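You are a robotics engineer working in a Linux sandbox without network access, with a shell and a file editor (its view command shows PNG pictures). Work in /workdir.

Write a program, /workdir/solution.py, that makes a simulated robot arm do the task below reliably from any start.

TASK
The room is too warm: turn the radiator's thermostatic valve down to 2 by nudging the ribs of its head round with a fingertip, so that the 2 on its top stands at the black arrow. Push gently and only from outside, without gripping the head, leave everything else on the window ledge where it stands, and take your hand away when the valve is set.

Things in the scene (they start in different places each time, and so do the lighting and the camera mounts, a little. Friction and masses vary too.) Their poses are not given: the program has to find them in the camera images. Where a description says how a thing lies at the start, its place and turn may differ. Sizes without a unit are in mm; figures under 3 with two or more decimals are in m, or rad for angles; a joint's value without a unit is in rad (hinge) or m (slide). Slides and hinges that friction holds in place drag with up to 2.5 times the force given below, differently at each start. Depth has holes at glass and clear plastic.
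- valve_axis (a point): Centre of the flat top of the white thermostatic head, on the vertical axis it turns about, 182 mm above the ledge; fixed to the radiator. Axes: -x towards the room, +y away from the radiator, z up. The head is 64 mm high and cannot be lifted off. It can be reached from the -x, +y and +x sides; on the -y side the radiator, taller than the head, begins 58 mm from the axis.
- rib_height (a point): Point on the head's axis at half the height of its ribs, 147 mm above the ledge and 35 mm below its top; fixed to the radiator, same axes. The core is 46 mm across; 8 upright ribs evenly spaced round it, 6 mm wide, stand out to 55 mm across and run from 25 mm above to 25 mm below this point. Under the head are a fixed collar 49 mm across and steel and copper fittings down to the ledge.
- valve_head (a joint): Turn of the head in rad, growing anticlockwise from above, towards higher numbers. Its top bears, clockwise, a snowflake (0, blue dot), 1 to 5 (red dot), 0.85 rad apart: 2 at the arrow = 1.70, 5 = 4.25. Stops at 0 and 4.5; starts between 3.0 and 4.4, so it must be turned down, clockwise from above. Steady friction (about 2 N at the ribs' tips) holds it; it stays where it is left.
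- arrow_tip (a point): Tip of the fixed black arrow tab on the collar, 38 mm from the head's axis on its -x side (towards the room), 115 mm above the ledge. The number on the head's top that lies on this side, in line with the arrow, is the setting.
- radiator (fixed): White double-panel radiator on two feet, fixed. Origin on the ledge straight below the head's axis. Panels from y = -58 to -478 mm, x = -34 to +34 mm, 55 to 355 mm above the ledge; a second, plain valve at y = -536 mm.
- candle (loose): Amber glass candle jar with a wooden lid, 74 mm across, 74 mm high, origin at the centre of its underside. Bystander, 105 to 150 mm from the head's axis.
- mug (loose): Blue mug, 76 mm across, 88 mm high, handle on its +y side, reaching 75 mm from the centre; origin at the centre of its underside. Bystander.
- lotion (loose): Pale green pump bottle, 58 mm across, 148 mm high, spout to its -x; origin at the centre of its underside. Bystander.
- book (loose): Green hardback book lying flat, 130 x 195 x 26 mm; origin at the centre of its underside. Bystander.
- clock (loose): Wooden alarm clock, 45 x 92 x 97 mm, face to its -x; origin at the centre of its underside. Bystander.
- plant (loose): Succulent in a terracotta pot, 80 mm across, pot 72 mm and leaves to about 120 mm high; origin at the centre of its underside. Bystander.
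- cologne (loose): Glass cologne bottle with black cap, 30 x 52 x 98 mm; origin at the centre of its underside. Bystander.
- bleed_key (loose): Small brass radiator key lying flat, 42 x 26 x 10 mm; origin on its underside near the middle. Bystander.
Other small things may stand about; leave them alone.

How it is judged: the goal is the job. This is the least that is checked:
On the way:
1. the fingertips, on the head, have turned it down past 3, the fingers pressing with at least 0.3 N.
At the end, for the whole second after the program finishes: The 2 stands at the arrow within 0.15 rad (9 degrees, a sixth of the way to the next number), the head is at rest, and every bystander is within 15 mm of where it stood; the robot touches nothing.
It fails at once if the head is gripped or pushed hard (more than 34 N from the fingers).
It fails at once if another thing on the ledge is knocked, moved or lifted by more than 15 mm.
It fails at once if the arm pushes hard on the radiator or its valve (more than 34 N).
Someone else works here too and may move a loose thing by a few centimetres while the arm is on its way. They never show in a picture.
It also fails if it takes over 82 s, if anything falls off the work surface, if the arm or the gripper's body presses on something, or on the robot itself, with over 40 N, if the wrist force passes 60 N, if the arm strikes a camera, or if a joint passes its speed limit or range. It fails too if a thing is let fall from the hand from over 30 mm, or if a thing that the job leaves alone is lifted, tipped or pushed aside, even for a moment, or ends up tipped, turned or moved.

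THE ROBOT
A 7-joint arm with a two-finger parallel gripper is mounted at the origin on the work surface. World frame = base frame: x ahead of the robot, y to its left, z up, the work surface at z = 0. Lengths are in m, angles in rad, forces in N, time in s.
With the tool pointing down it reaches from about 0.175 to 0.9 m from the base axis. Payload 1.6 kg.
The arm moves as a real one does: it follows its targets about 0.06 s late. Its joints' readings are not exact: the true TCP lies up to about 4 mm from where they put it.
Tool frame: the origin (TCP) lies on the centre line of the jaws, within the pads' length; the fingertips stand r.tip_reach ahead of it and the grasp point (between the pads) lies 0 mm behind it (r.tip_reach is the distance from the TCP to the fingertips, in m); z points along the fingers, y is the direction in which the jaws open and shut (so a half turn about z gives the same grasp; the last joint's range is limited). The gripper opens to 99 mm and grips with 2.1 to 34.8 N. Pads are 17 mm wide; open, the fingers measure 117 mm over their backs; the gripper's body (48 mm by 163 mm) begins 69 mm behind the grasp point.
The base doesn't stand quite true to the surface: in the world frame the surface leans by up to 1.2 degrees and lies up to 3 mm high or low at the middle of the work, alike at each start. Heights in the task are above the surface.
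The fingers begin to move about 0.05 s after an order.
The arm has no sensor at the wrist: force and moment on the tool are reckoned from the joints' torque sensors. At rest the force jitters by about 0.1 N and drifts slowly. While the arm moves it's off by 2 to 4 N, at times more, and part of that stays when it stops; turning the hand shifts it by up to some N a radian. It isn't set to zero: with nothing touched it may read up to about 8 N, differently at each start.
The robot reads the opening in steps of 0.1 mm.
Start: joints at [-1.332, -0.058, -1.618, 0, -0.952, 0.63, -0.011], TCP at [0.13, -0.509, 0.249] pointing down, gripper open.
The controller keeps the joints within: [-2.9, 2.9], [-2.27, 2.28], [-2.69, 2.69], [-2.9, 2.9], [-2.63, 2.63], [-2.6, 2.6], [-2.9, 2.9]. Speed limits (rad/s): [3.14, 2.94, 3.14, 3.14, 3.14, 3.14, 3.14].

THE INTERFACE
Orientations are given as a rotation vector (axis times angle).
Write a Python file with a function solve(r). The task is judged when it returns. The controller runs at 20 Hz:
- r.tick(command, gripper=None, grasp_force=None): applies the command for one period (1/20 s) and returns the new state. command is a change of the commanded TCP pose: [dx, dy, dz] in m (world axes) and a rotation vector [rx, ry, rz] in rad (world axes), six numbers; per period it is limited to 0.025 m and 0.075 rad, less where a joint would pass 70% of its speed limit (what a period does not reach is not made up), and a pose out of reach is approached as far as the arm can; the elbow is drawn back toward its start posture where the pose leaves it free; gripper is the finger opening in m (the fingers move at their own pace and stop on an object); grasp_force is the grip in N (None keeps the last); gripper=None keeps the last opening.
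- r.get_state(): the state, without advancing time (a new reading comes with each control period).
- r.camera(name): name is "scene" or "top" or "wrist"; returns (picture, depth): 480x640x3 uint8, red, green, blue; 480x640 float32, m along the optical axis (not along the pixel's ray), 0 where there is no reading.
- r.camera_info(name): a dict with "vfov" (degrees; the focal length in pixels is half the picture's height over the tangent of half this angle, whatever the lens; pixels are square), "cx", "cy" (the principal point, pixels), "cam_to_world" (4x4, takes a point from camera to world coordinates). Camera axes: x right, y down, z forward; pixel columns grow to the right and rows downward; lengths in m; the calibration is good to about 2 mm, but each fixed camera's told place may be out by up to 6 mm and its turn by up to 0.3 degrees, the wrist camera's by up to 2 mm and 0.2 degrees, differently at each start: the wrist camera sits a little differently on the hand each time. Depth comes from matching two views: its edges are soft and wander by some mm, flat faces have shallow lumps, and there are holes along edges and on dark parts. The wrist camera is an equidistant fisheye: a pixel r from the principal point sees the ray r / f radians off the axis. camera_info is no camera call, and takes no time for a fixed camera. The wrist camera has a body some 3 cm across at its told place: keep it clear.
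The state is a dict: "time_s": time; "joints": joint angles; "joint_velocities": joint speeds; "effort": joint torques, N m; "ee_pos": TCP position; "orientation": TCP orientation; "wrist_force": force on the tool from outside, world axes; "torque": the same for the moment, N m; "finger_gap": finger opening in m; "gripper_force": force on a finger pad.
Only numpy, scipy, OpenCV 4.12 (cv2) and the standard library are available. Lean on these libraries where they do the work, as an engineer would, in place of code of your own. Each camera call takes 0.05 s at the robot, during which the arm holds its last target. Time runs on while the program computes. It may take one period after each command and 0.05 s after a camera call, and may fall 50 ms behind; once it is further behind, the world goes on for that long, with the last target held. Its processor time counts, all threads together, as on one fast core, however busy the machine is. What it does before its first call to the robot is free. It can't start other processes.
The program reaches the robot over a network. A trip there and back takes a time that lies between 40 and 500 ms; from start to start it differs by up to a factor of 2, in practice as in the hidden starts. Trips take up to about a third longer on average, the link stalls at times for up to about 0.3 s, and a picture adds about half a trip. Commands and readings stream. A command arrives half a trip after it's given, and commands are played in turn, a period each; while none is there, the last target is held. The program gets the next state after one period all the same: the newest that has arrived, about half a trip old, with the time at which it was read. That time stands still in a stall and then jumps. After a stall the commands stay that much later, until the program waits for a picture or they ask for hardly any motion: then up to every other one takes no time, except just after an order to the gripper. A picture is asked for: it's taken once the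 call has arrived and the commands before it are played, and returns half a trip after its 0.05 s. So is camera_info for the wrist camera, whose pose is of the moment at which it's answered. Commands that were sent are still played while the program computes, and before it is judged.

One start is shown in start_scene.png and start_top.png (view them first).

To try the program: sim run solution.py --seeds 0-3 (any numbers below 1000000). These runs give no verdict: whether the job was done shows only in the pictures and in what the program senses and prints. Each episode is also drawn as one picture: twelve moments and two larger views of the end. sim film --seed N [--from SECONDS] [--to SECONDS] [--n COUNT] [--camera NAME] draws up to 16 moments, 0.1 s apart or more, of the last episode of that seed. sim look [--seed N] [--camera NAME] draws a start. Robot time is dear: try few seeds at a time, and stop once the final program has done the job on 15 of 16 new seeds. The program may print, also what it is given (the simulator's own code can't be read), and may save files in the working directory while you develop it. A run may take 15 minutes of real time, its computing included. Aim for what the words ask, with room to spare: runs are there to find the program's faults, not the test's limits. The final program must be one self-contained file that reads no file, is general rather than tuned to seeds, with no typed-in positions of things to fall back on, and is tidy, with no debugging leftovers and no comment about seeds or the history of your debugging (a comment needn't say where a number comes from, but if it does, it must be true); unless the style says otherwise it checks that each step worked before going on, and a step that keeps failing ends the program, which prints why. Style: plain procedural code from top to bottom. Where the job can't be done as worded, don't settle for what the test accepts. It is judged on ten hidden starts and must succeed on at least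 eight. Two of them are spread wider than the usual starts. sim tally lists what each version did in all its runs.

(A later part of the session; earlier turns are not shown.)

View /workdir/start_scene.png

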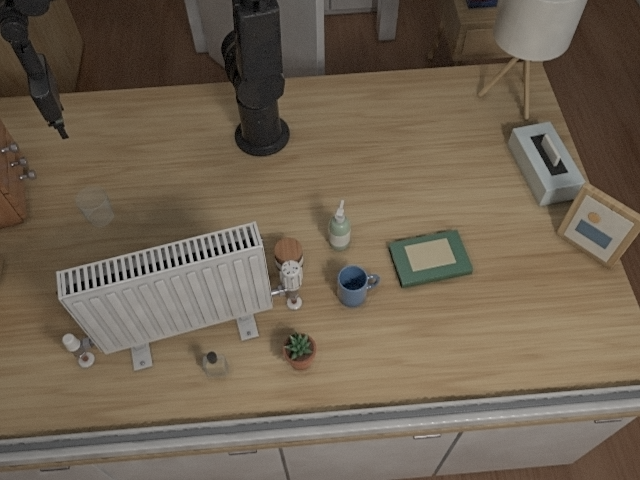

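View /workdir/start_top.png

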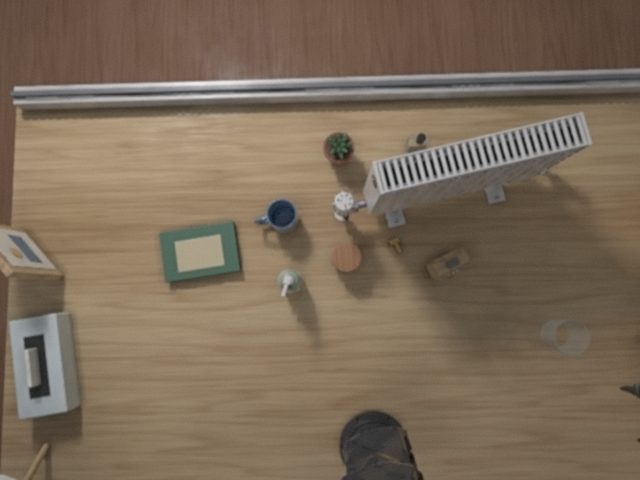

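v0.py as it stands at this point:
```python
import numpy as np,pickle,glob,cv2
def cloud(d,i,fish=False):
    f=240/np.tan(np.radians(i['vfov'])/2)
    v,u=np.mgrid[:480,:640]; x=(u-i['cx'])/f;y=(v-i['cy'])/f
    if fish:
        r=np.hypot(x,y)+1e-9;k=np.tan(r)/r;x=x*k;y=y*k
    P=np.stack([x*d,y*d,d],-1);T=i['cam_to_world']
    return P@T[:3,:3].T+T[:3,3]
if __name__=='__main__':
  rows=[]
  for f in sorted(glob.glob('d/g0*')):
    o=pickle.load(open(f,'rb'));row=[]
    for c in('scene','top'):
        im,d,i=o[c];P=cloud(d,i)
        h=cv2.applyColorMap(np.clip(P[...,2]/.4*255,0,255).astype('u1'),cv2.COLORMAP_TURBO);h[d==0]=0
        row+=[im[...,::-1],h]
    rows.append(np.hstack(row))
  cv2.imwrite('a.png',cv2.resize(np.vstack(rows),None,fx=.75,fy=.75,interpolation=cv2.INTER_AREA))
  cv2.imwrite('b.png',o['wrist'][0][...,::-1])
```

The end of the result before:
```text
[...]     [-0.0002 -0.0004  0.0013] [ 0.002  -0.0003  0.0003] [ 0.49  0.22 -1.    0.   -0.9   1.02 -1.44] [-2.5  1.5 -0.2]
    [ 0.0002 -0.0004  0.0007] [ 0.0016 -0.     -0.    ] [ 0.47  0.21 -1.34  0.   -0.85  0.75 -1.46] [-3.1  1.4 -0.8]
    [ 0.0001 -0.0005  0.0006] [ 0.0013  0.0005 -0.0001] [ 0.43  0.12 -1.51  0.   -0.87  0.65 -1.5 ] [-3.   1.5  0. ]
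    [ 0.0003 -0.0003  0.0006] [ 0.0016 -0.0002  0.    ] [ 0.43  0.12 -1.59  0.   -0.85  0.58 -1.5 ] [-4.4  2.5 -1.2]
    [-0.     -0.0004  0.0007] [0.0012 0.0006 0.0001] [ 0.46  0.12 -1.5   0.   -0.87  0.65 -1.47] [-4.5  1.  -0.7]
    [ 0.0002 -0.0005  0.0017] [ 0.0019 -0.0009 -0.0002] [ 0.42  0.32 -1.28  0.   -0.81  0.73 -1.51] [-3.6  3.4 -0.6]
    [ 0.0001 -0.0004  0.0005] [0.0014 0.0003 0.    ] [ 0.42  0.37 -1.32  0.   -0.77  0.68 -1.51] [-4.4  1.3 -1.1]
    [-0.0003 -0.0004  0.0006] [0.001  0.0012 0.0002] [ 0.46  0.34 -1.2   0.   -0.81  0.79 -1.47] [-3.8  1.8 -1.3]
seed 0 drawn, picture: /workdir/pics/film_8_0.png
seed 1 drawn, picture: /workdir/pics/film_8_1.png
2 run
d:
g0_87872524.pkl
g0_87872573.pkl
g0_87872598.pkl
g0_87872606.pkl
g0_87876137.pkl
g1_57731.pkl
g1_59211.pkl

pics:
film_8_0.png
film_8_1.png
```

```bash
cd /workdir; cat > v1.py <<'E'
import numpy as np,pickle,glob,cv2
o=pickle.load(open('d/g1_59211.pkl','rb'));p=pickle.load(open('d/g1_57731.pkl','rb'))
L=[k['wrist'][0][...,::-1] for k in o]+[p[2]['wrist'][0][...,::-1],p[4]['wrist'][0][...,::-1]]
for j in(0,2,4):
    d=o[j]['wrist'][1];h=cv2.applyColorMap(np.clip((d-.08)/.2*255,0,255).astype('u1'),cv2.COLORMAP_TURBO);h[d==0]=0;L.append(h)
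cv2.imwrite('a.png',np.vstack([np.hstack(L[i:i+3]) for i in(0,3,6,9)]))
E
python3 v1.py
```

View /workdir/a.png

View /workdir/pics/film_8_0.png

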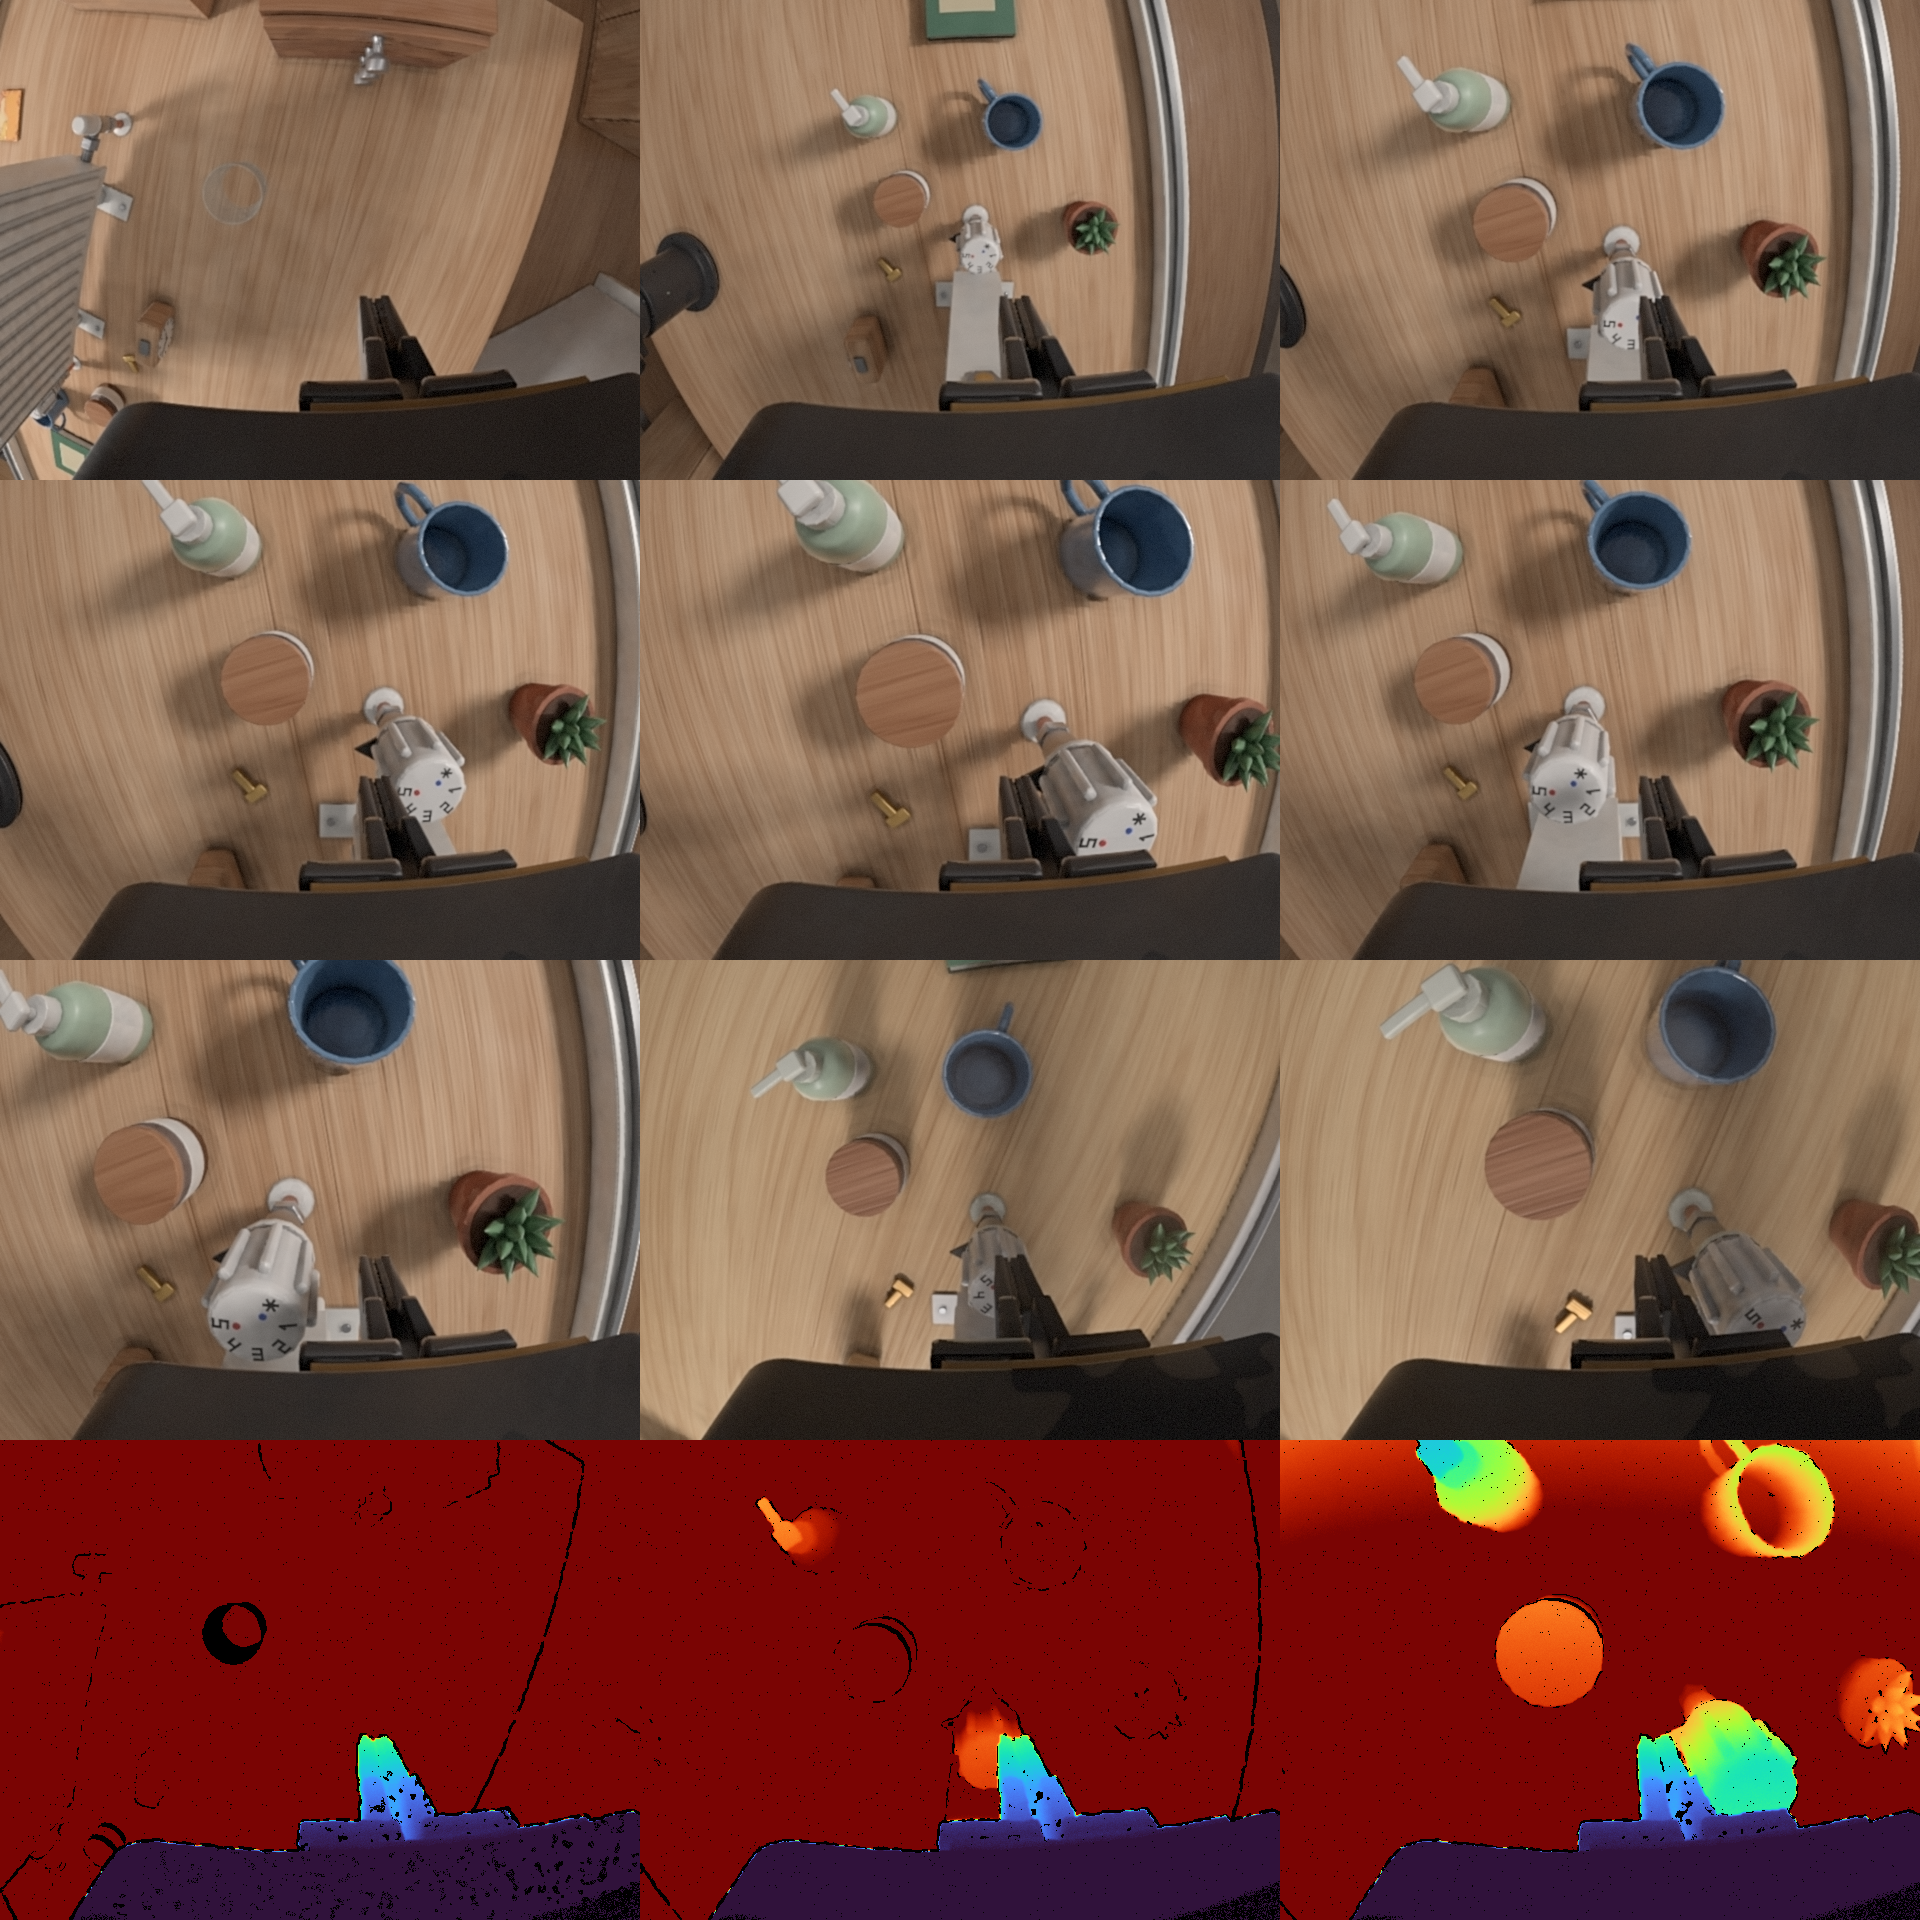

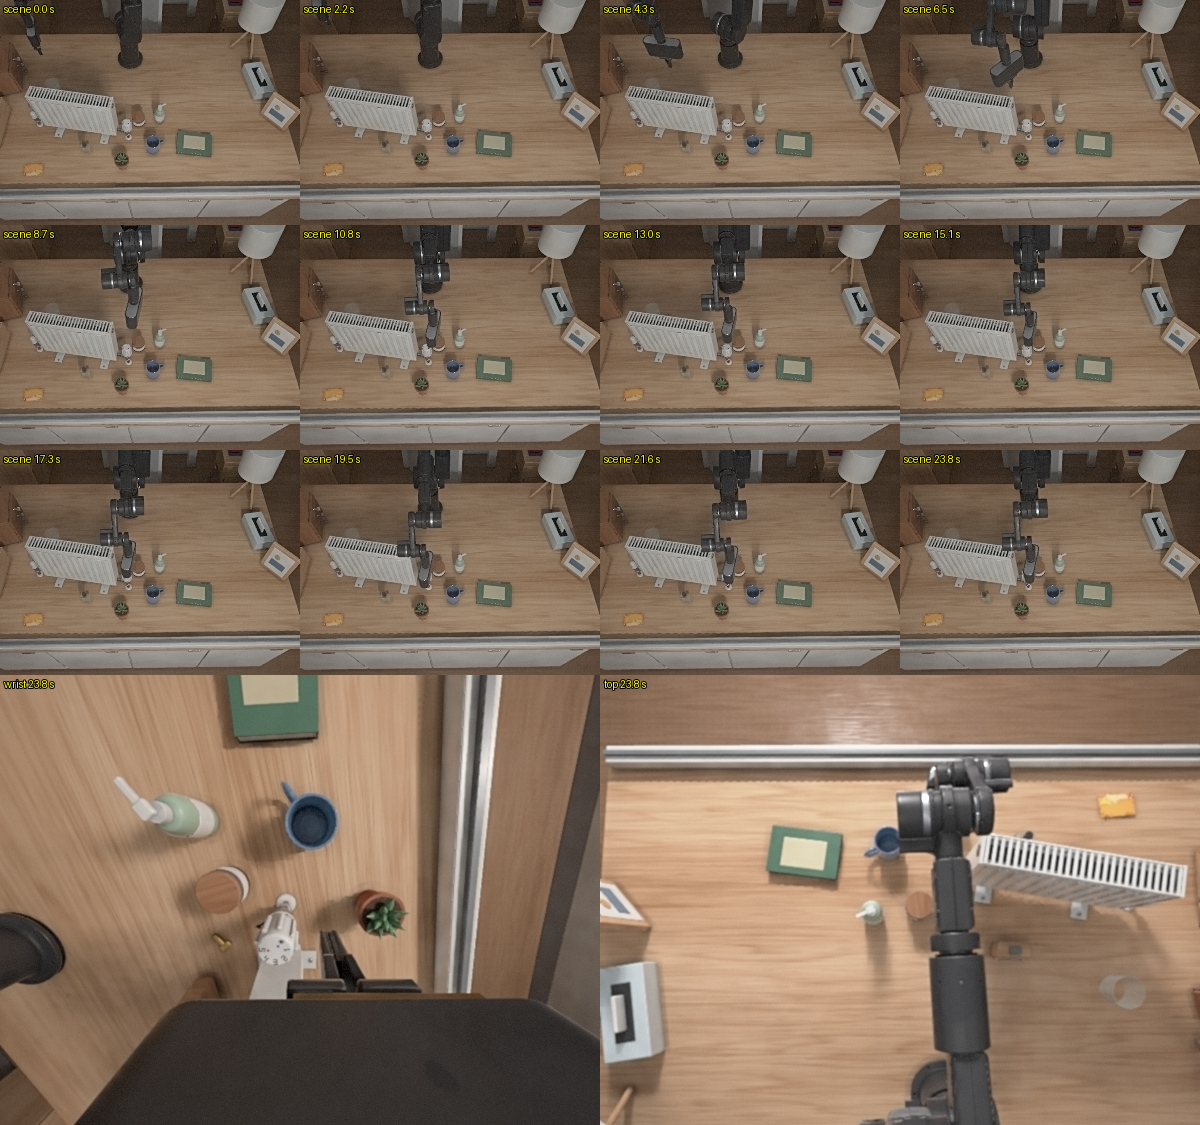

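```bash
cd /workdir; python3 -c "import matplotlib; print(matplotlib.__version__)"; cat > v2.py <<'E'
import numpy as np,pickle,glob,cv2
from v0 import cloud
from scipy.spatial.transform import Rotation as Ro
np.set_printoptions(precision=4,suppress=True)
def proj(P,i):
    T=i['cam_to_world'];c=(P-T[:3,3])@T[:3,:3];f=240/np.tan(np.radians(i['vfov'])/2)
    r=np.hypot(c[...,0],c[...,1]);k=f*np.arctan2(r,c[...,2])/r
    return (c[...,0]*k+i['cx']).astype('f4'),(c[...,1]*k+i['cy']).astype('f4')
def plot(x,y,xr,yr,g):
    im=np.full((480,480,3),255,'u1');X=lambda x:(x-xr[0])/(xr[1]-xr[0])*480;Y=lambda y:480-(y-yr[0])/(yr[1]-yr[0])*480
    for t in np.arange(-1000,1000,g):
        cv2.line(im,(int(X(t)),0),(int(X(t)),480),(210,210,210));cv2.line(im,(0,int(Y(t))),(480,int(Y(t))),(210,210,210))
        cv2.putText(im,str(t),(int(X(t)),475),0,.35,(0,0,255));cv2.putText(im,str(t),(0,int(Y(t))),0,.35,(0,0,255))
    u=X(x).astype(int);v=Y(y).astype(int);m=(u>=0)&(u<480)&(v>=0)&(v<480);im[v[m],u[m]]=0
    return im
if __name__=='__main__':
 rows=[]
 for f in sorted(glob.glob('d/g1*')):
  o=pickle.load(open(f,'rb'));L=[]
  k=o[6];s=k['s'];R=Ro.from_rotvec(s['orientation']).as_matrix();im,d,i=k['wrist']
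  print(R.T@(i['cam_to_world'][:3,3]-s['ee_pos']),R.T@i['cam_to_world'][:3,:3],s['finger_gap'])
  W=cloud(d,i,1)[d>0];P=(W-s['ee_pos'])@R*1000;P=P[abs(P[:,1])<22]
  L+=[plot(P[:,1],-P[:,2],(-40,40),(-20,60),10),plot(P[:,0],-P[:,2],(-40,40),(-20,60),10)]
  L.append(cv2.resize(np.clip(im[280:400,330:450,::-1]*2.,0,255).astype('u1'),(480,480),interpolation=cv2.INTER_CUBIC))
  a,yaw=k['a'];Rz=Ro.from_euler('z',yaw).as_matrix()
  _,d,i=k['scene'];P=(cloud(d,i)[d>0]-np.r_[a,0])@Rz*1000;P=P[abs(P[:,0])<200]
  L.append(plot(P[:,1],P[:,2],(-250,250),(100,600),50))
  rows.append(np.hstack(L));L=[]
  for j in(5,6):
    im,d,i=o[j]['wrist'];P=(cloud(d,i,1)[d>0]-np.r_[a,0])@Rz*1000
    z=np.median(P[(np.hypot(P[:,0],P[:,1])<15)&(P[:,2]>160),2]);print(z)
    v,u=np.mgrid[:480,:480];G=np.stack([(u-240)/6,(240-v)/6,u*0+z],-1)/1000@Rz.T+np.r_[a,0]
    L.append(cv2.remap(im[...,::-1],*proj(G,i),cv2.INTER_CUBIC))
    P=P[(P[:,2]>z-58)&(P[:,2]<z-8)|(abs(P[:,2]-z)<2)]
    L.append(plot(P[:,0],P[:,1],(-40,40),(-40,40),10))
  rows.append(np.hstack(L))
 cv2.imwrite('a.png',np.vstack(rows))
E
python3 v2.py
```

View /workdir/a.png

```text
[-0.0782  0.0212 -0.139 ] [[-0.0003  0.9568  0.2908]
 [-1.      0.0002 -0.0015]
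 [-0.0015 -0.2908  0.9568]] 0.000448
181.9760739047577
182.00328617015845
[-0.0782  0.0212 -0.139 ] [[-0.0002  0.9568  0.2908]
 [-1.      0.0002 -0.0015]
 [-0.0015 -0.2908  0.9568]] 0.000448
181.27518172243663
181.34729595915846
Traceback (most recent call last):
  File "<string>", line 1, in <module>
    import matplotlib; print(matplotlib.__version__)
    ^^^^^^^^^^^^^^^^^
ModuleNotFoundError: No module named 'matplotlib'
```

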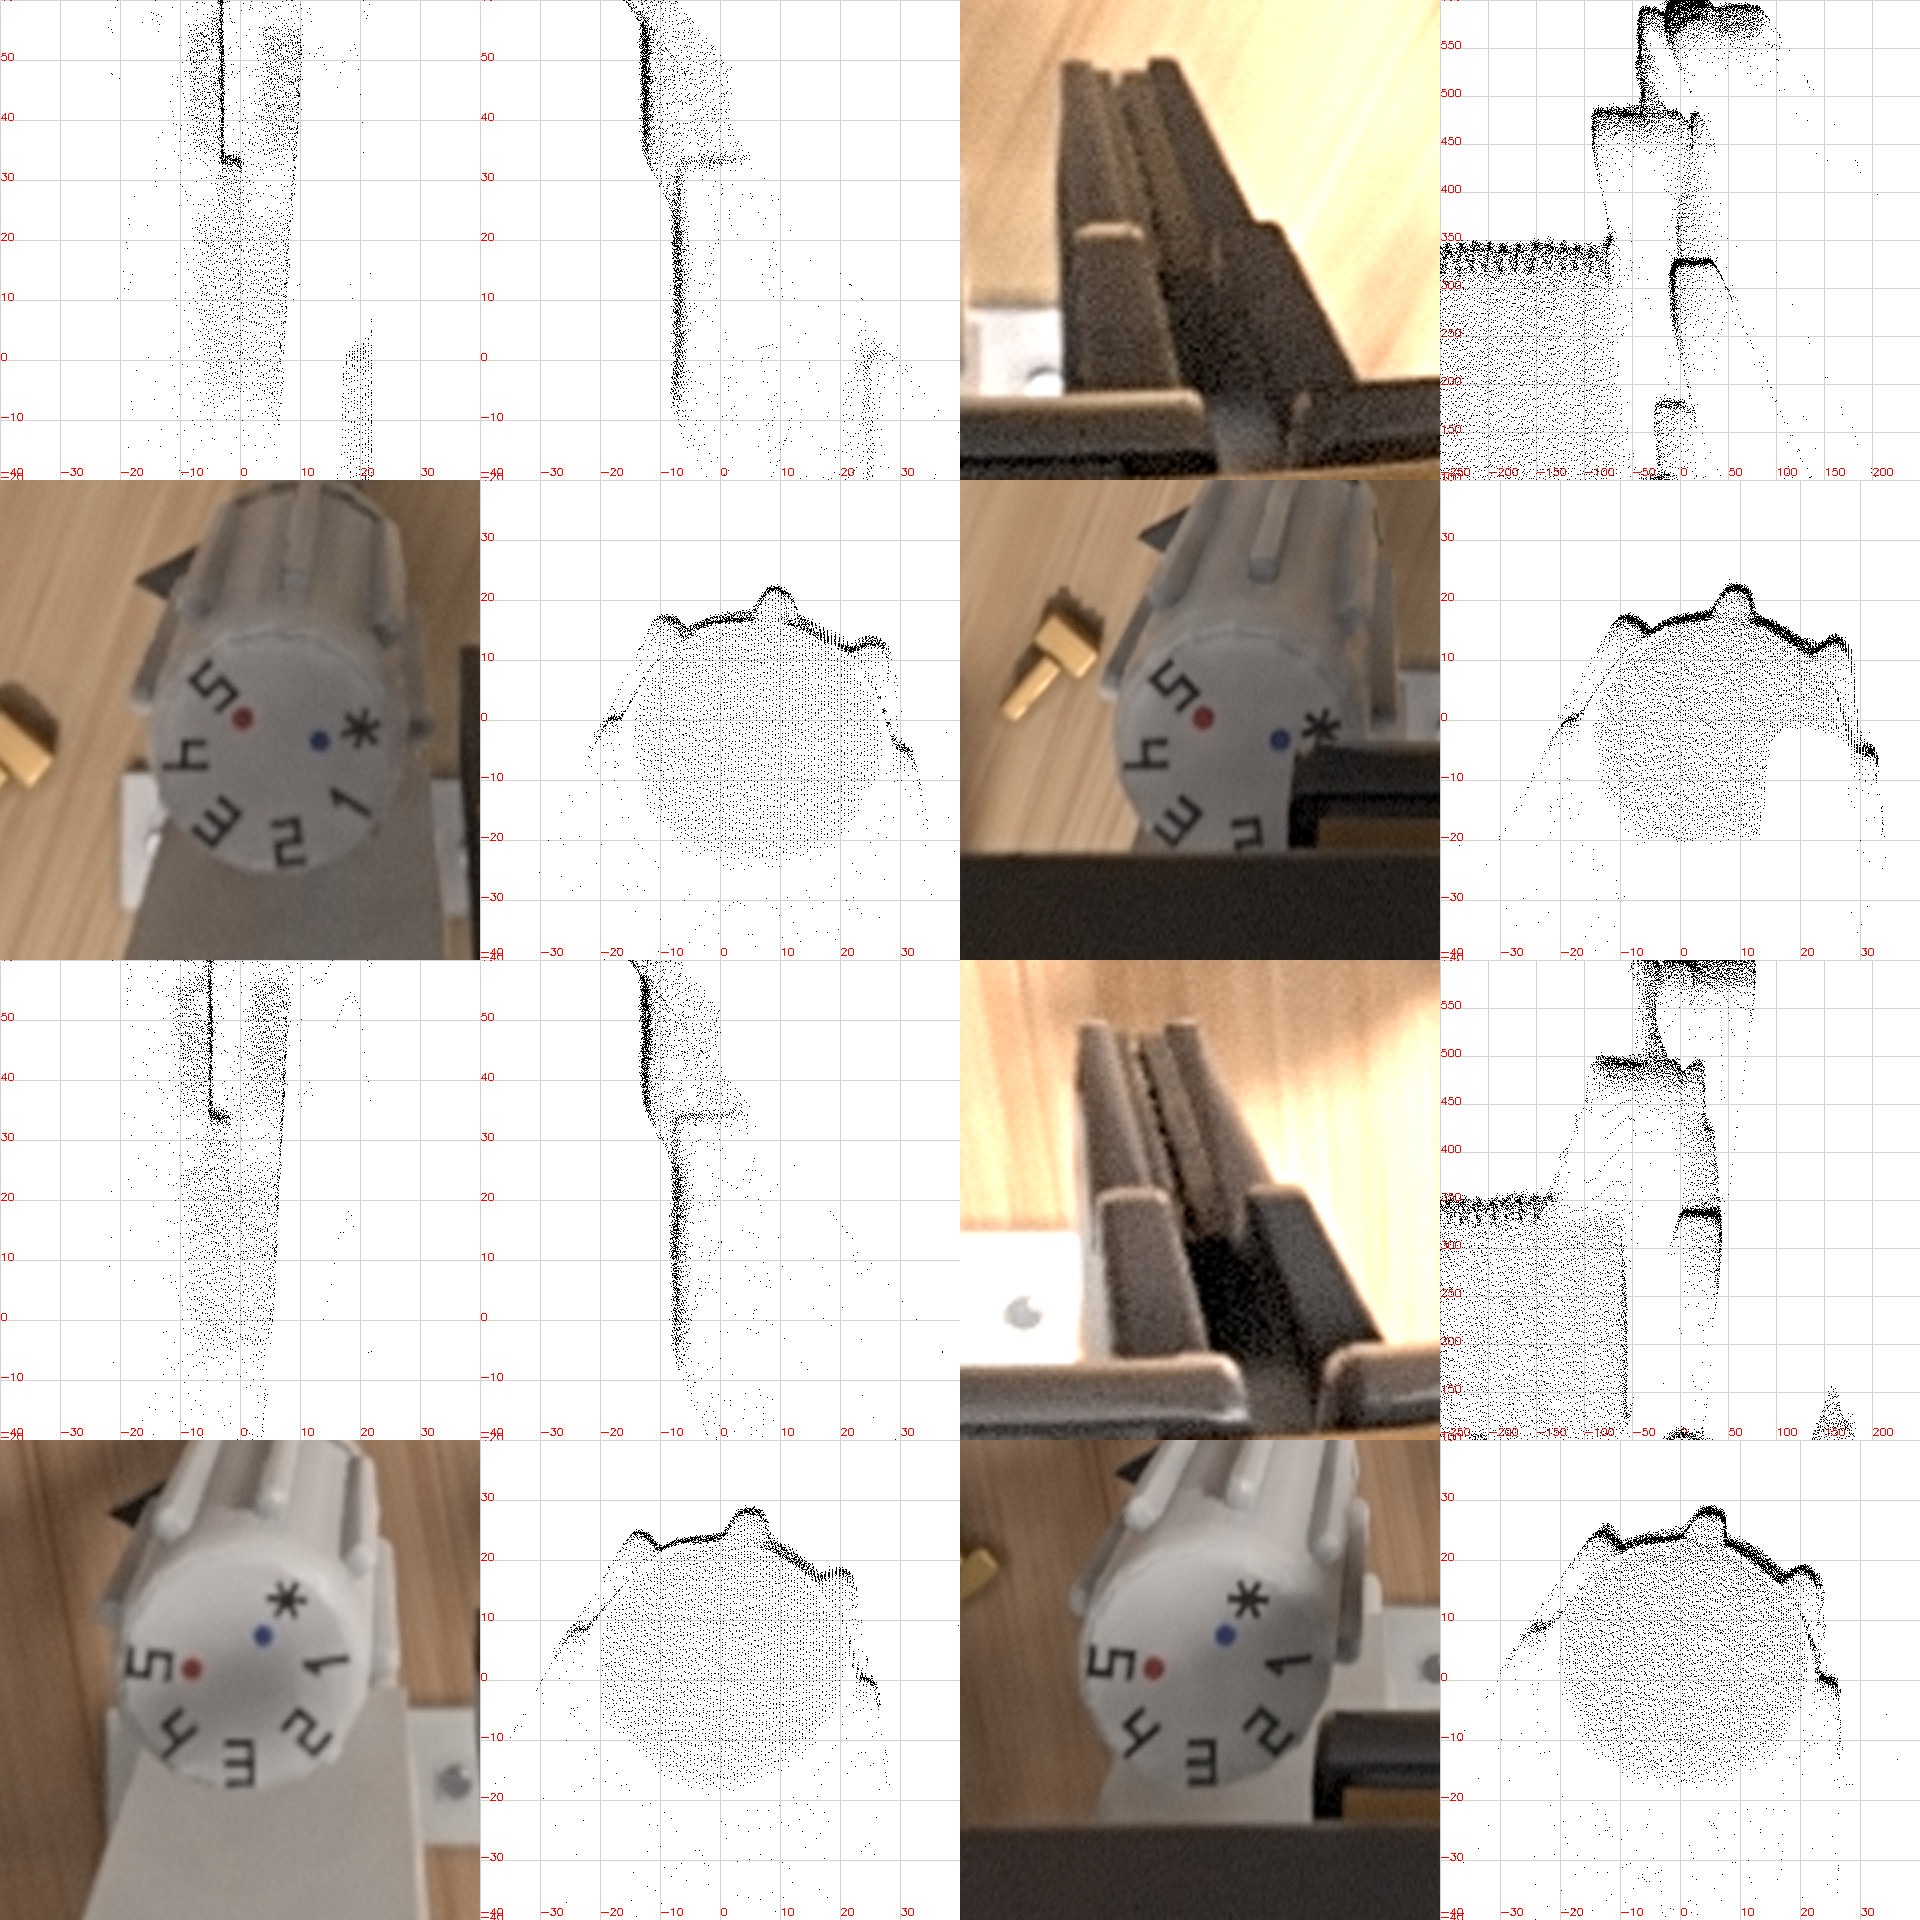

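```bash
cd /workdir; cat > base.py <<'E'
"""Turn a radiator's thermostatic valve down to 2 with one corner of the shut fingertips.

The hand points down and keeps one heading, its body parallel to the radiator's end and its camera
on the far side. It reads the dial, puts the corner between two ribs, pushes one rib along an arc,
backs out and reads the dial again, until the 2 stands at the arrow.

The valve frame has its origin at the centre of the head's top and the radiator's axes.
Level positions in it are complex numbers x + iy; bearings run anticlockwise from its +x.
"""
import cv2
import numpy as np
from scipy.optimize import least_squares
from scipy.spatial.transform import Rotation

PERIOD = 0.05

RADIATOR_HEIGHT = 0.355
RADIATOR_GAP = 0.058        # head's axis to the end of the panels
HEAD_HEIGHT = 0.182
CORE_RADIUS = 0.023
RIB_RADIUS = 0.003          # the ribs are round in section
RIB_CIRCLE = 0.0245         # head's axis to a rib's centre line
RIB_PITCH = np.pi / 4
DOT_SPAN = 4.25             # clockwise from the blue dot to the red one
GOAL = 1.70

FINGER_FACE = 0.0074        # TCP to the fingers' side that faces the camera, as depth shows it
TRAVEL_HEIGHT = RADIATOR_HEIGHT + 0.075
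LOOK_POSE = np.array([0.045, 0.022, 0.025])     # TCP in the valve frame: the whole dial is in view


class Failure(Exception):
    """A step did not work and the job cannot go on."""


def wrap(angle, period=2 * np.pi):
    return (angle + period / 2) % period - period / 2


def level(points):
    return points[..., 0] + 1j * points[..., 1]


def take_picture(r, name):
    """Return the picture, its world points (NaN without depth), its rays and the camera's place."""
    picture, depth = r.camera(name)
    info = r.camera_info(name)
    rows, cols = np.indices(depth.shape, dtype=np.float32)
    focal = float(depth.shape[0] / 2 / np.tan(np.radians(info["vfov"]) / 2))
    x, y = (cols - info["cx"]) / focal, (rows - info["cy"]) / focal
    if name == "wrist":
        off_axis = np.maximum(np.hypot(x, y), 1e-6)
        stretch = np.tan(off_axis) / off_axis
        x, y = x * stretch, y * stretch
    pose = np.asarray(info["cam_to_world"])
    rays = np.stack([x, y, np.ones_like(x)], axis=-1) @ pose[:3, :3].T
    points = pose[:3, 3] + rays * np.where(depth > 0, depth, np.nan)[..., None]
    return picture, points, rays, pose[:3, 3]


def find_valve(r):
    """Return the valve frame's rough origin and its axes, from the radiator's long, high top."""
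    for name in ("top", "scene", "top", "scene"):
        points = take_picture(r, name)[1]
        high = np.abs(points[..., 2] - RADIATOR_HEIGHT) < 0.03
        closed = cv2.morphologyEx(high.astype(np.uint8), cv2.MORPH_CLOSE, np.ones((5, 5)))
        count, labels = cv2.connectedComponents(closed)
        head_high = points[np.abs(points[..., 2] - HEAD_HEIGHT) < 0.02]
        for label in range(1, count):
            patch = points[high & (labels == label)][:, :2]
            if len(patch) < 1000:
                continue
            middle = patch.mean(axis=0)
            along, across = np.linalg.svd(patch - middle, full_matrices=False)[2]
            length, width = (np.ptp(np.percentile(patch @ way, [1, 99])) for way in (along, across))
            if not (0.25 < length < 0.47 and 0.04 < width < 0.11):
                continue
            for ey in (along, -along):
                axis = middle + ey * (np.percentile((patch - middle) @ ey, 99.5) + RADIATOR_GAP)
                head = head_high[np.linalg.norm(head_high[:, :2] - axis, axis=1) < CORE_RADIUS]
                if len(head) > 100:
                    axes = Rotation.from_euler("z", np.arctan2(-ey[0], ey[1])).as_matrix()
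                    return np.append(axis, np.median(head[:, 2])), axes
    raise Failure("the fixed cameras show no radiator with a valve head at its end")


def find_dot(strength, places):
    """Return the centre of the spot where a colour is strongest, or None if it is too faint."""
    peak = np.argmax(strength)
    if strength[peak] < 0.12:
        return None
    near = np.abs(places - places[peak]) < 0.004
    return np.average(places[near], weights=np.maximum(strength[near] - 0.4 * strength[peak], 0))


def outline_misfit(guess, places):
    """Distances of level positions from the outline of a head at guess = (x, y, a rib's bearing)."""
    spokes = places - complex(guess[0], guess[1])
    from_rib = np.abs(spokes) * np.exp(1j * wrap(np.angle(spokes) - guess[2], RIB_PITCH)) - RIB_CIRCLE
    return np.minimum(np.abs(spokes) - CORE_RADIUS, np.abs(from_rib) - RIB_RADIUS)


def read_valve(r, origin, axes):
    """Return the valve frame's origin, the setting and a rib's bearing, from the wrist camera."""
    for _ in range(4):
        picture, points, rays, eye = take_picture(r, "wrist")
        points, rays, eye = (points - origin) @ axes, rays @ axes, (eye - origin) @ axes
        top = (np.abs(level(points)) < 0.016) & (np.abs(points[..., 2]) < 0.02)
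        if top.sum() < 300:
            continue
        height = np.median(points[top][:, 2])

        # The two dots on the plane of the top give the dial's centre and its turn.
        places = level(eye) + level(rays) * (height - eye[2]) / rays[..., 2]
        flat = (np.abs(level(points)) < 0.04) & (np.abs(points[..., 2] - height) < 0.002)
        dial = np.abs(places - level(points[flat]).mean()) < 0.015
        colour = np.log(cv2.GaussianBlur(picture.astype(np.float32), (0, 0), 1.0)[dial] + 10)
        red, green, blue = (colour - np.median(colour, axis=0)).T
        red_dot = find_dot(red - np.maximum(green, blue), places[dial])
        blue_dot = find_dot(blue - np.maximum(green, red), places[dial])
        if red_dot is None or blue_dot is None or not 0.011 < abs(blue_dot - red_dot) < 0.016:
            continue
        to_blue = (blue_dot - red_dot) / (1 - np.exp(-1j * DOT_SPAN))
        centre = blue_dot - to_blue
        setting = DOT_SPAN / 2 + wrap(np.angle(-to_blue) - DOT_SPAN / 2)

        # The depth of the head's side gives the ribs.
        side = level(points[(np.abs(level(points) - centre) < 0.031)
                            & (np.abs(points[..., 2] - height + 0.028) < 0.014)])
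        side = side[np.abs(np.angle((side - centre) / (level(eye) - centre))) < 1.0]
        if len(side) < 200:
            continue
        guesses = [(centre.real, centre.imag, rib) for rib in np.linspace(0, RIB_PITCH, 16)]
        guess = min(guesses, key=lambda g: np.abs(outline_misfit(g, side)).mean())
        fit = least_squares(outline_misfit, guess, args=(side,), loss="soft_l1", f_scale=0.0005,
                            x_scale=(1, 1, 1 / RIB_CIRCLE))
        print('  dots %.2f %.2f rho %.2f fit %.2f %.2f h %.2f set %.3f ribphase %.3f res %.2f n %d'%(centre.real*1e3,centre.imag*1e3,abs(to_blue)*1e3,fit.x[0]*1e3,fit.x[1]*1e3,height*1e3,setting,(fit.x[2]-setting)%RIB_PITCH,np.median(abs(fit.fun))*1e3,len(side))) #DBG
        return origin + axes @ [centre.real, centre.imag, height], setting, fit.x[2]
    raise Failure("the wrist camera cannot make out the dial and the ribs")


def camera_error(r):
    """Return how far (world axes) the wrist camera sees the shut fingers from where they are."""
    for _ in range(3):
        points = take_picture(r, "wrist")[1]
        state = r.get_state()
        tool = Rotation.from_rotvec(state["orientation"]).as_matrix()
        points = (points - state["ee_pos"]) @ tool
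        face = points[np.all(np.abs(points - [-FINGER_FACE, 0, -0.008]) < [0.005, 0.014, 0.012], axis=-1)]
        if len(face) > 200:
            x = np.median(face[:, 0])
            edges = np.percentile(face[np.abs(face[:, 0] - x) < 0.0015, 1], [3, 97])
            print('  finger',x*1e3,edges*1e3,np.ptp(edges)*1e3,len(face)) #DBG
            return tool @ [x + FINGER_FACE, edges.mean(), 0]
    raise Failure("the wrist camera does not show the shut fingers")
E
cat > t.py <<'E'
from base import *
import pickle,glob,time
class F:
    def __init__(s,o,only=None):s.o=o;s.only=only
    def camera(s,n):return s.o[s.only or n][:2]
    def camera_info(s,n):return s.o[s.only or n][2]
    def get_state(s):return s.o['s']
for f in sorted(glob.glob('d/g0*')):
    o=pickle.load(open(f,'rb'))
    for c in('top','scene'):
        a,R=find_valve(F(o,c));print(c,a,np.arctan2(R[1,0],R[0,0]))
for f in sorted(glob.glob('d/g1*')):
    o=pickle.load(open(f,'rb'));a,yaw=o[0]['a']
    for j in(1,5,6):
        t=time.time()
        try:read_valve(F(o[j]),np.r_[a,.18],Rotation.from_euler('z',yaw).as_matrix())
        except Failure as e:print(e)
        camera_error(F(o[j]));print(time.time()-t)
E
python3 t.py
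```

```text
top [0.59133758 0.00268882 0.17999096] -0.17685886295240108
scene [0.59077149 0.00110778 0.18313603] -0.18998324737321648
top [0.577591   0.2472616  0.18049963] 0.3593548262741987
scene [0.58989634 0.23864797 0.17598111] 0.35876551707761595
top [0.57395462 0.07050122 0.17892704] 0.24333634748814204
scene [0.58198559 0.06650807 0.17702184] 0.24349485378528818
top [0.61443238 0.08055536 0.18289133] 0.15515753554448175
scene [0.61628132 0.08428086 0.1810568 ] 0.1519403009627325
top [0.51699003 0.19773573 0.17513036] 0.3612291992175752
scene [0.51732716 0.19880554 0.18091389] 0.3774058769682494
the wrist camera cannot make out the dial and the ribs
  finger -6.918783724653489 [-6.52130239  7.40870256] 13.930004946509762 1023
0.12941575050354004
  dots 5.66 -5.60 rho 7.84 fit 5.98 -5.58 h 1.93 set 3.418 ribphase 0.395 res 0.37 n 1212
  finger -6.956011603126089 [-6.62778615  7.29815352] 13.925939665041726 1049
0.039260149002075195
  dots 5.69 -5.51 rho 7.82 fit 6.25 -5.38 h 1.95 set 3.410 ribphase 0.402 res 0.28 n 2382
  finger -6.9311987481929656 [-6.61156672  7.46331201] 14.074878736771588 1096
0.040125131607055664
the wrist camera cannot make out the dial and the ribs
  finger -7.156405136864557 [-8.47790575  5.69506979] 14.17297553428428 1081
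0.11689543724060059
  dots -0.37 0.97 rho 7.71 fit -0.11 0.98 h 1.26 set 4.135 ribphase 0.389 res 0.31 n 1096
  finger -7.023373665585013 [-8.65410249  5.54559715] 14.199699640036245 1074
0.04629063606262207
  dots -0.05 1.04 rho 7.77 fit 0.30 1.08 h 1.34 set 4.134 ribphase 0.399 res 0.31 n 2311
  finger -7.109202804358805 [-8.27256856  5.74123526] 14.013803825256542 1081
0.045065879821777344
```

```bash
cd /workdir; sed -i 's/FINGER_FACE = 0.0074/FINGER_FACE = 0.0071/' base.py; cp base.py g2.py; cat >> g2.py <<'E'
Ro=Rotation
def down(yaw): return Ro.from_euler('z',yaw)*Ro.from_euler('x',np.pi)
def solve(r):
    np.set_printoptions(precision=2,suppress=True)
    o,A=find_valve(r)
    s=r.get_state();cp=s['ee_pos'].copy();cR=Ro.from_rotvec(s['orientation'])
    def go(p,T,R=None,w8=0):
        nonlocal cp,cR
        R=cR if R is None else R
        n=int(T*20);w=(R*cR.inv()).as_rotvec();u=np.linspace(0,1,n+1);u=np.diff(u*u*(3-2*u))
        for k in u:s=r.tick(np.r_[(p-cp)*k,w*k],0.0,20)
        cp=np.array(p);cR=R
        for k in range(w8):s=r.tick(np.zeros(6))
        return s
    go(np.r_[cp[:2],.43],1.2)
    go(np.r_[(o+A@[.045,.06,0])[:2],.43],3.5,Ro.from_matrix(A)*down(-np.pi/2))
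    go(o+A@LOOK_POSE,1.8,w8=8)
    e=camera_error(r)
    o,q,rib=read_valve(r,o,A)
    def W(rad,b,z=-.012):
        c=rad*np.exp(1j*b)+.007+.008j
        return o-e+A@[c.real,c.imag,z]
    for rep in range(2):
        g=.95+wrap(rib+np.pi/8-.95,RIB_PITCH)
        go(W(.036,g,.025),.6);go(W(.036,g),.8);s=go(W(.028,g),.7,w8=6);f0=s['wrist_force'];print('groove',g)
        for rad in np.arange(.026,.019,-.0005):
            s=go(W(rad,g),.1,w8=7);f=(s['wrist_force']-f0)@A
            print('r %.1f'%(rad*1e3),f,(s['ee_pos']-cp)@A*1e3,s['finger_gap'],round(s['gripper_force'],1))
            if np.linalg.norm(f)>7:break
        rad=.024
        for b in np.arange(g,g-1.01,-.1):
            s=go(W(rad,b),.2,w8=6);f=(s['wrist_force']-f0)@A
            print('b %.2f'%b,f,(s['ee_pos']-cp)@A*1e3)
            if np.linalg.norm(f)>16:break
        go(W(rad,b+.15),.3);go(W(.036,b+.15),.6);go(o+A@LOOK_POSE,1,w8=8)
        q0=q;o,q,rib=read_valve(r,o,A);print('lead',b-(g-np.pi/8+q-q0))
E
sim run g2.py --seeds 0-1
```

```text
seed 0: ran (39.08 s, 0.05 s of it while the program computed)
  peaks (forces smoothed over 0.04 s; joint_speed as a share of its limit): {'wrist_N': 8.39, 'joint_speed': 0.23}
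  printed:
      finger -7.188770625168031 [-8.34  5.72] 14.05573734160288 1069
      dots -0.30 1.00 rho 7.71 fit -0.29 1.13 h 2.20 set 4.129 ribphase 0.397 res 0.37 n 1434
    groove 0.9913567073314217
    r 26.0 [-0.39  1.2   0.86] [-0.02 -0.5   0.53] 0.000448 0.0
    r 25.5 [-0.33  1.65  0.71] [ 0.21 -0.28  0.63] 0.000448 0.0
    r 25.0 [-0.36  1.43  0.06] [ 0.15 -0.41  0.76] 0.000448 0.0
    r 24.5 [-0.82  1.61 -0.27] [ 0.11 -0.44  0.6 ] 0.000448 0.0
    r 24.0 [-0.01  1.59 -0.43] [ 0.14 -0.43  0.68] 0.000448 0.0
    r 23.5 [-0.23  2.96 -0.15] [ 0.26 -0.29  0.7 ] 0.000448 0.5
    r 23.0 [ 0.88  4.4  -0.24] [ 0.4  -0.17  0.75] 0.000448 1.2
    r 22.5 [ 1.67  5.27 -0.14] [ 0.51 -0.06  0.79] 0.000448 2.1
    r 22.0 [ 2.34  6.22 -0.5 ] [0.74 0.17 0.85] 0.000448 2.8
    r 21.5 [ 2.37  7.33 -0.58] [0.93 0.5  0.84] 0.000448 3.2
    b 0.99 [0.46 3.1  0.55] [-0.14 -1.01  0.48]
    b 0.89 [-3.35  3.45  2.79] [-0.85 -0.16  0.3 ]
    b 0.79 [-2.59  4.25  0.71] [-0.51 -0.43  0.34]
    b 0.69 [-5.51  3.86  0.04] [-0.19 -0.7   0.35]
    b 0.59 [-5.88  4.21 -0.87] [-0.15 -0.44  0.48]
    b 0.49 [-5.55  4.38  0.21] [-0.19 -0.44  0.48]
    b 0.39 [-6.33  3.67 -2.18] [-0.03 -0.36  0.55]
    b 0.29 [-2.78  3.49 -1.45] [ 0.83 -0.2   0.86]
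    b 0.19 [-3.78  5.18 -0.56] [ 0.67 -0.35  0.82]
    b 0.09 [-2.89  6.    0.03] [ 0.53 -0.37  0.78]
    b -0.01 [-2.67  7.68  1.49] [ 0.5  -0.25  0.73]
      dots -0.01 0.05 rho 7.76 fit 0.06 0.26 h -0.03 set 3.353 ribphase 0.382 res 0.35 n 1438
    lead 0.16888373514881472
    groove 0.9863031493447154
    r 26.0 [ 1.22 -0.74 -0.76] [-0.11 -0.51  0.57] 0.000448 0.0
    r 25.5 [ 1.01 -1.11  0.38] [ 0.3  -0.24  0.71] 0.000448 0.0
    r 25.0 [ 1.31 -1.55  0.63] [ 0.15 -0.42  0.64] 0.000448 0.0
    r 24.5 [ 0.94 -2.66  0.41] [ 0.09 -0.47  0.68] 0.000448 0.0
    r 24.0 [ 0.67 -2.86  0.11] [ 0.07 -0.46  0.63] 0.000448 0.0
    r 23.5 [ 1.38 -1.43 -0.01] [ 0.28 -0.32  0.68] 0.000448 0.3
    r 23.0 [ 1.34 -0.48 -0.45] [ 0.44 -0.18  0.76] 0.000448 1.1
    r 22.5 [ 2.48  1.63 -0.63] [ 0.52 -0.04  0.83] 0.000448 2.0
    r 22.0 [ 3.81  4.07 -1.2 ] [0.67 0.15 0.85] 0.000448 3.0
    r 21.5 [ 4.68  4.36 -1.6 ] [0.89 0.47 0.91] 0.000448 3.4
    r 21.0 [ 4.89  5.36 -2.32] [1.14 0.84 0.97] 0.000448 3.8
    b 0.99 [2.95 1.17 0.97] [-0.19 -1.14  0.51]
    b 0.89 [-0.2   2.34  2.51] [-0.96 -0.11  0.35]
    b 0.79 [-1.35  1.88  1.15] [-0.52 -0.43  0.28]
    b 0.69 [-3.37  1.24  0.48] [-0.19 -0.7   0.38]
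    b 0.59 [-3.52  1.44  0.29] [-0.04 -0.4   0.52]
    b 0.49 [-3.18  0.24 -0.37] [ 0.01 -0.42  0.57]
    b 0.39 [-0.51  1.32 -1.04] [ 1.27 -0.27  1.01]
    b 0.29 [-0.02  3.35 -1.52] [ 0.97 -0.38  0.9 ]
    b 0.19 [ 1.77  3.65 -0.4 ] [ 0.75 -0.34  0.91]
    b 0.09 [2.13 4.21 1.49] [ 0.58 -0.25  0.86]
    b -0.01 [3.31 4.03 0.2 ] [ 0.44 -0.41  0.79]
      dots 0.07 -0.05 rho 7.71 fit 0.25 0.07 h 0.06 set 2.563 ribphase 0.387 res 0.32 n 1404
    lead 0.18276867722509493
seed 1: stopped at 7.82 s: the program stopped with an error, or used up its computing time (7.82 s)
  peaks (forces smoothed over 0.04 s; joint_speed as a share of its limit): {'wrist_N': 4.09, 'joint_speed': 0.71}
  printed:
    Traceback (most recent call last):
      File "/workdir/g2.py", line 174, in solve
        o,q,rib=read_valve(r,o,A)
                ~~~~~~~~~~^^^^^^^
      File "/workdir/g2.py", line 139, in read_valve
        raise Failure("the wrist camera cannot make out the dial and the ribs")
    program.Failure: the wrist camera cannot make out the dial and the ribs
      finger -6.914654049337184 [-6.59  7.54] 14.136333455933816 1035
seed 0 drawn, picture: /workdir/pics/film_10_0.png
seed 1 drawn, picture: /workdir/pics/film_10_1.png
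2 run
```

View /workdir/pics/film_10_1.png

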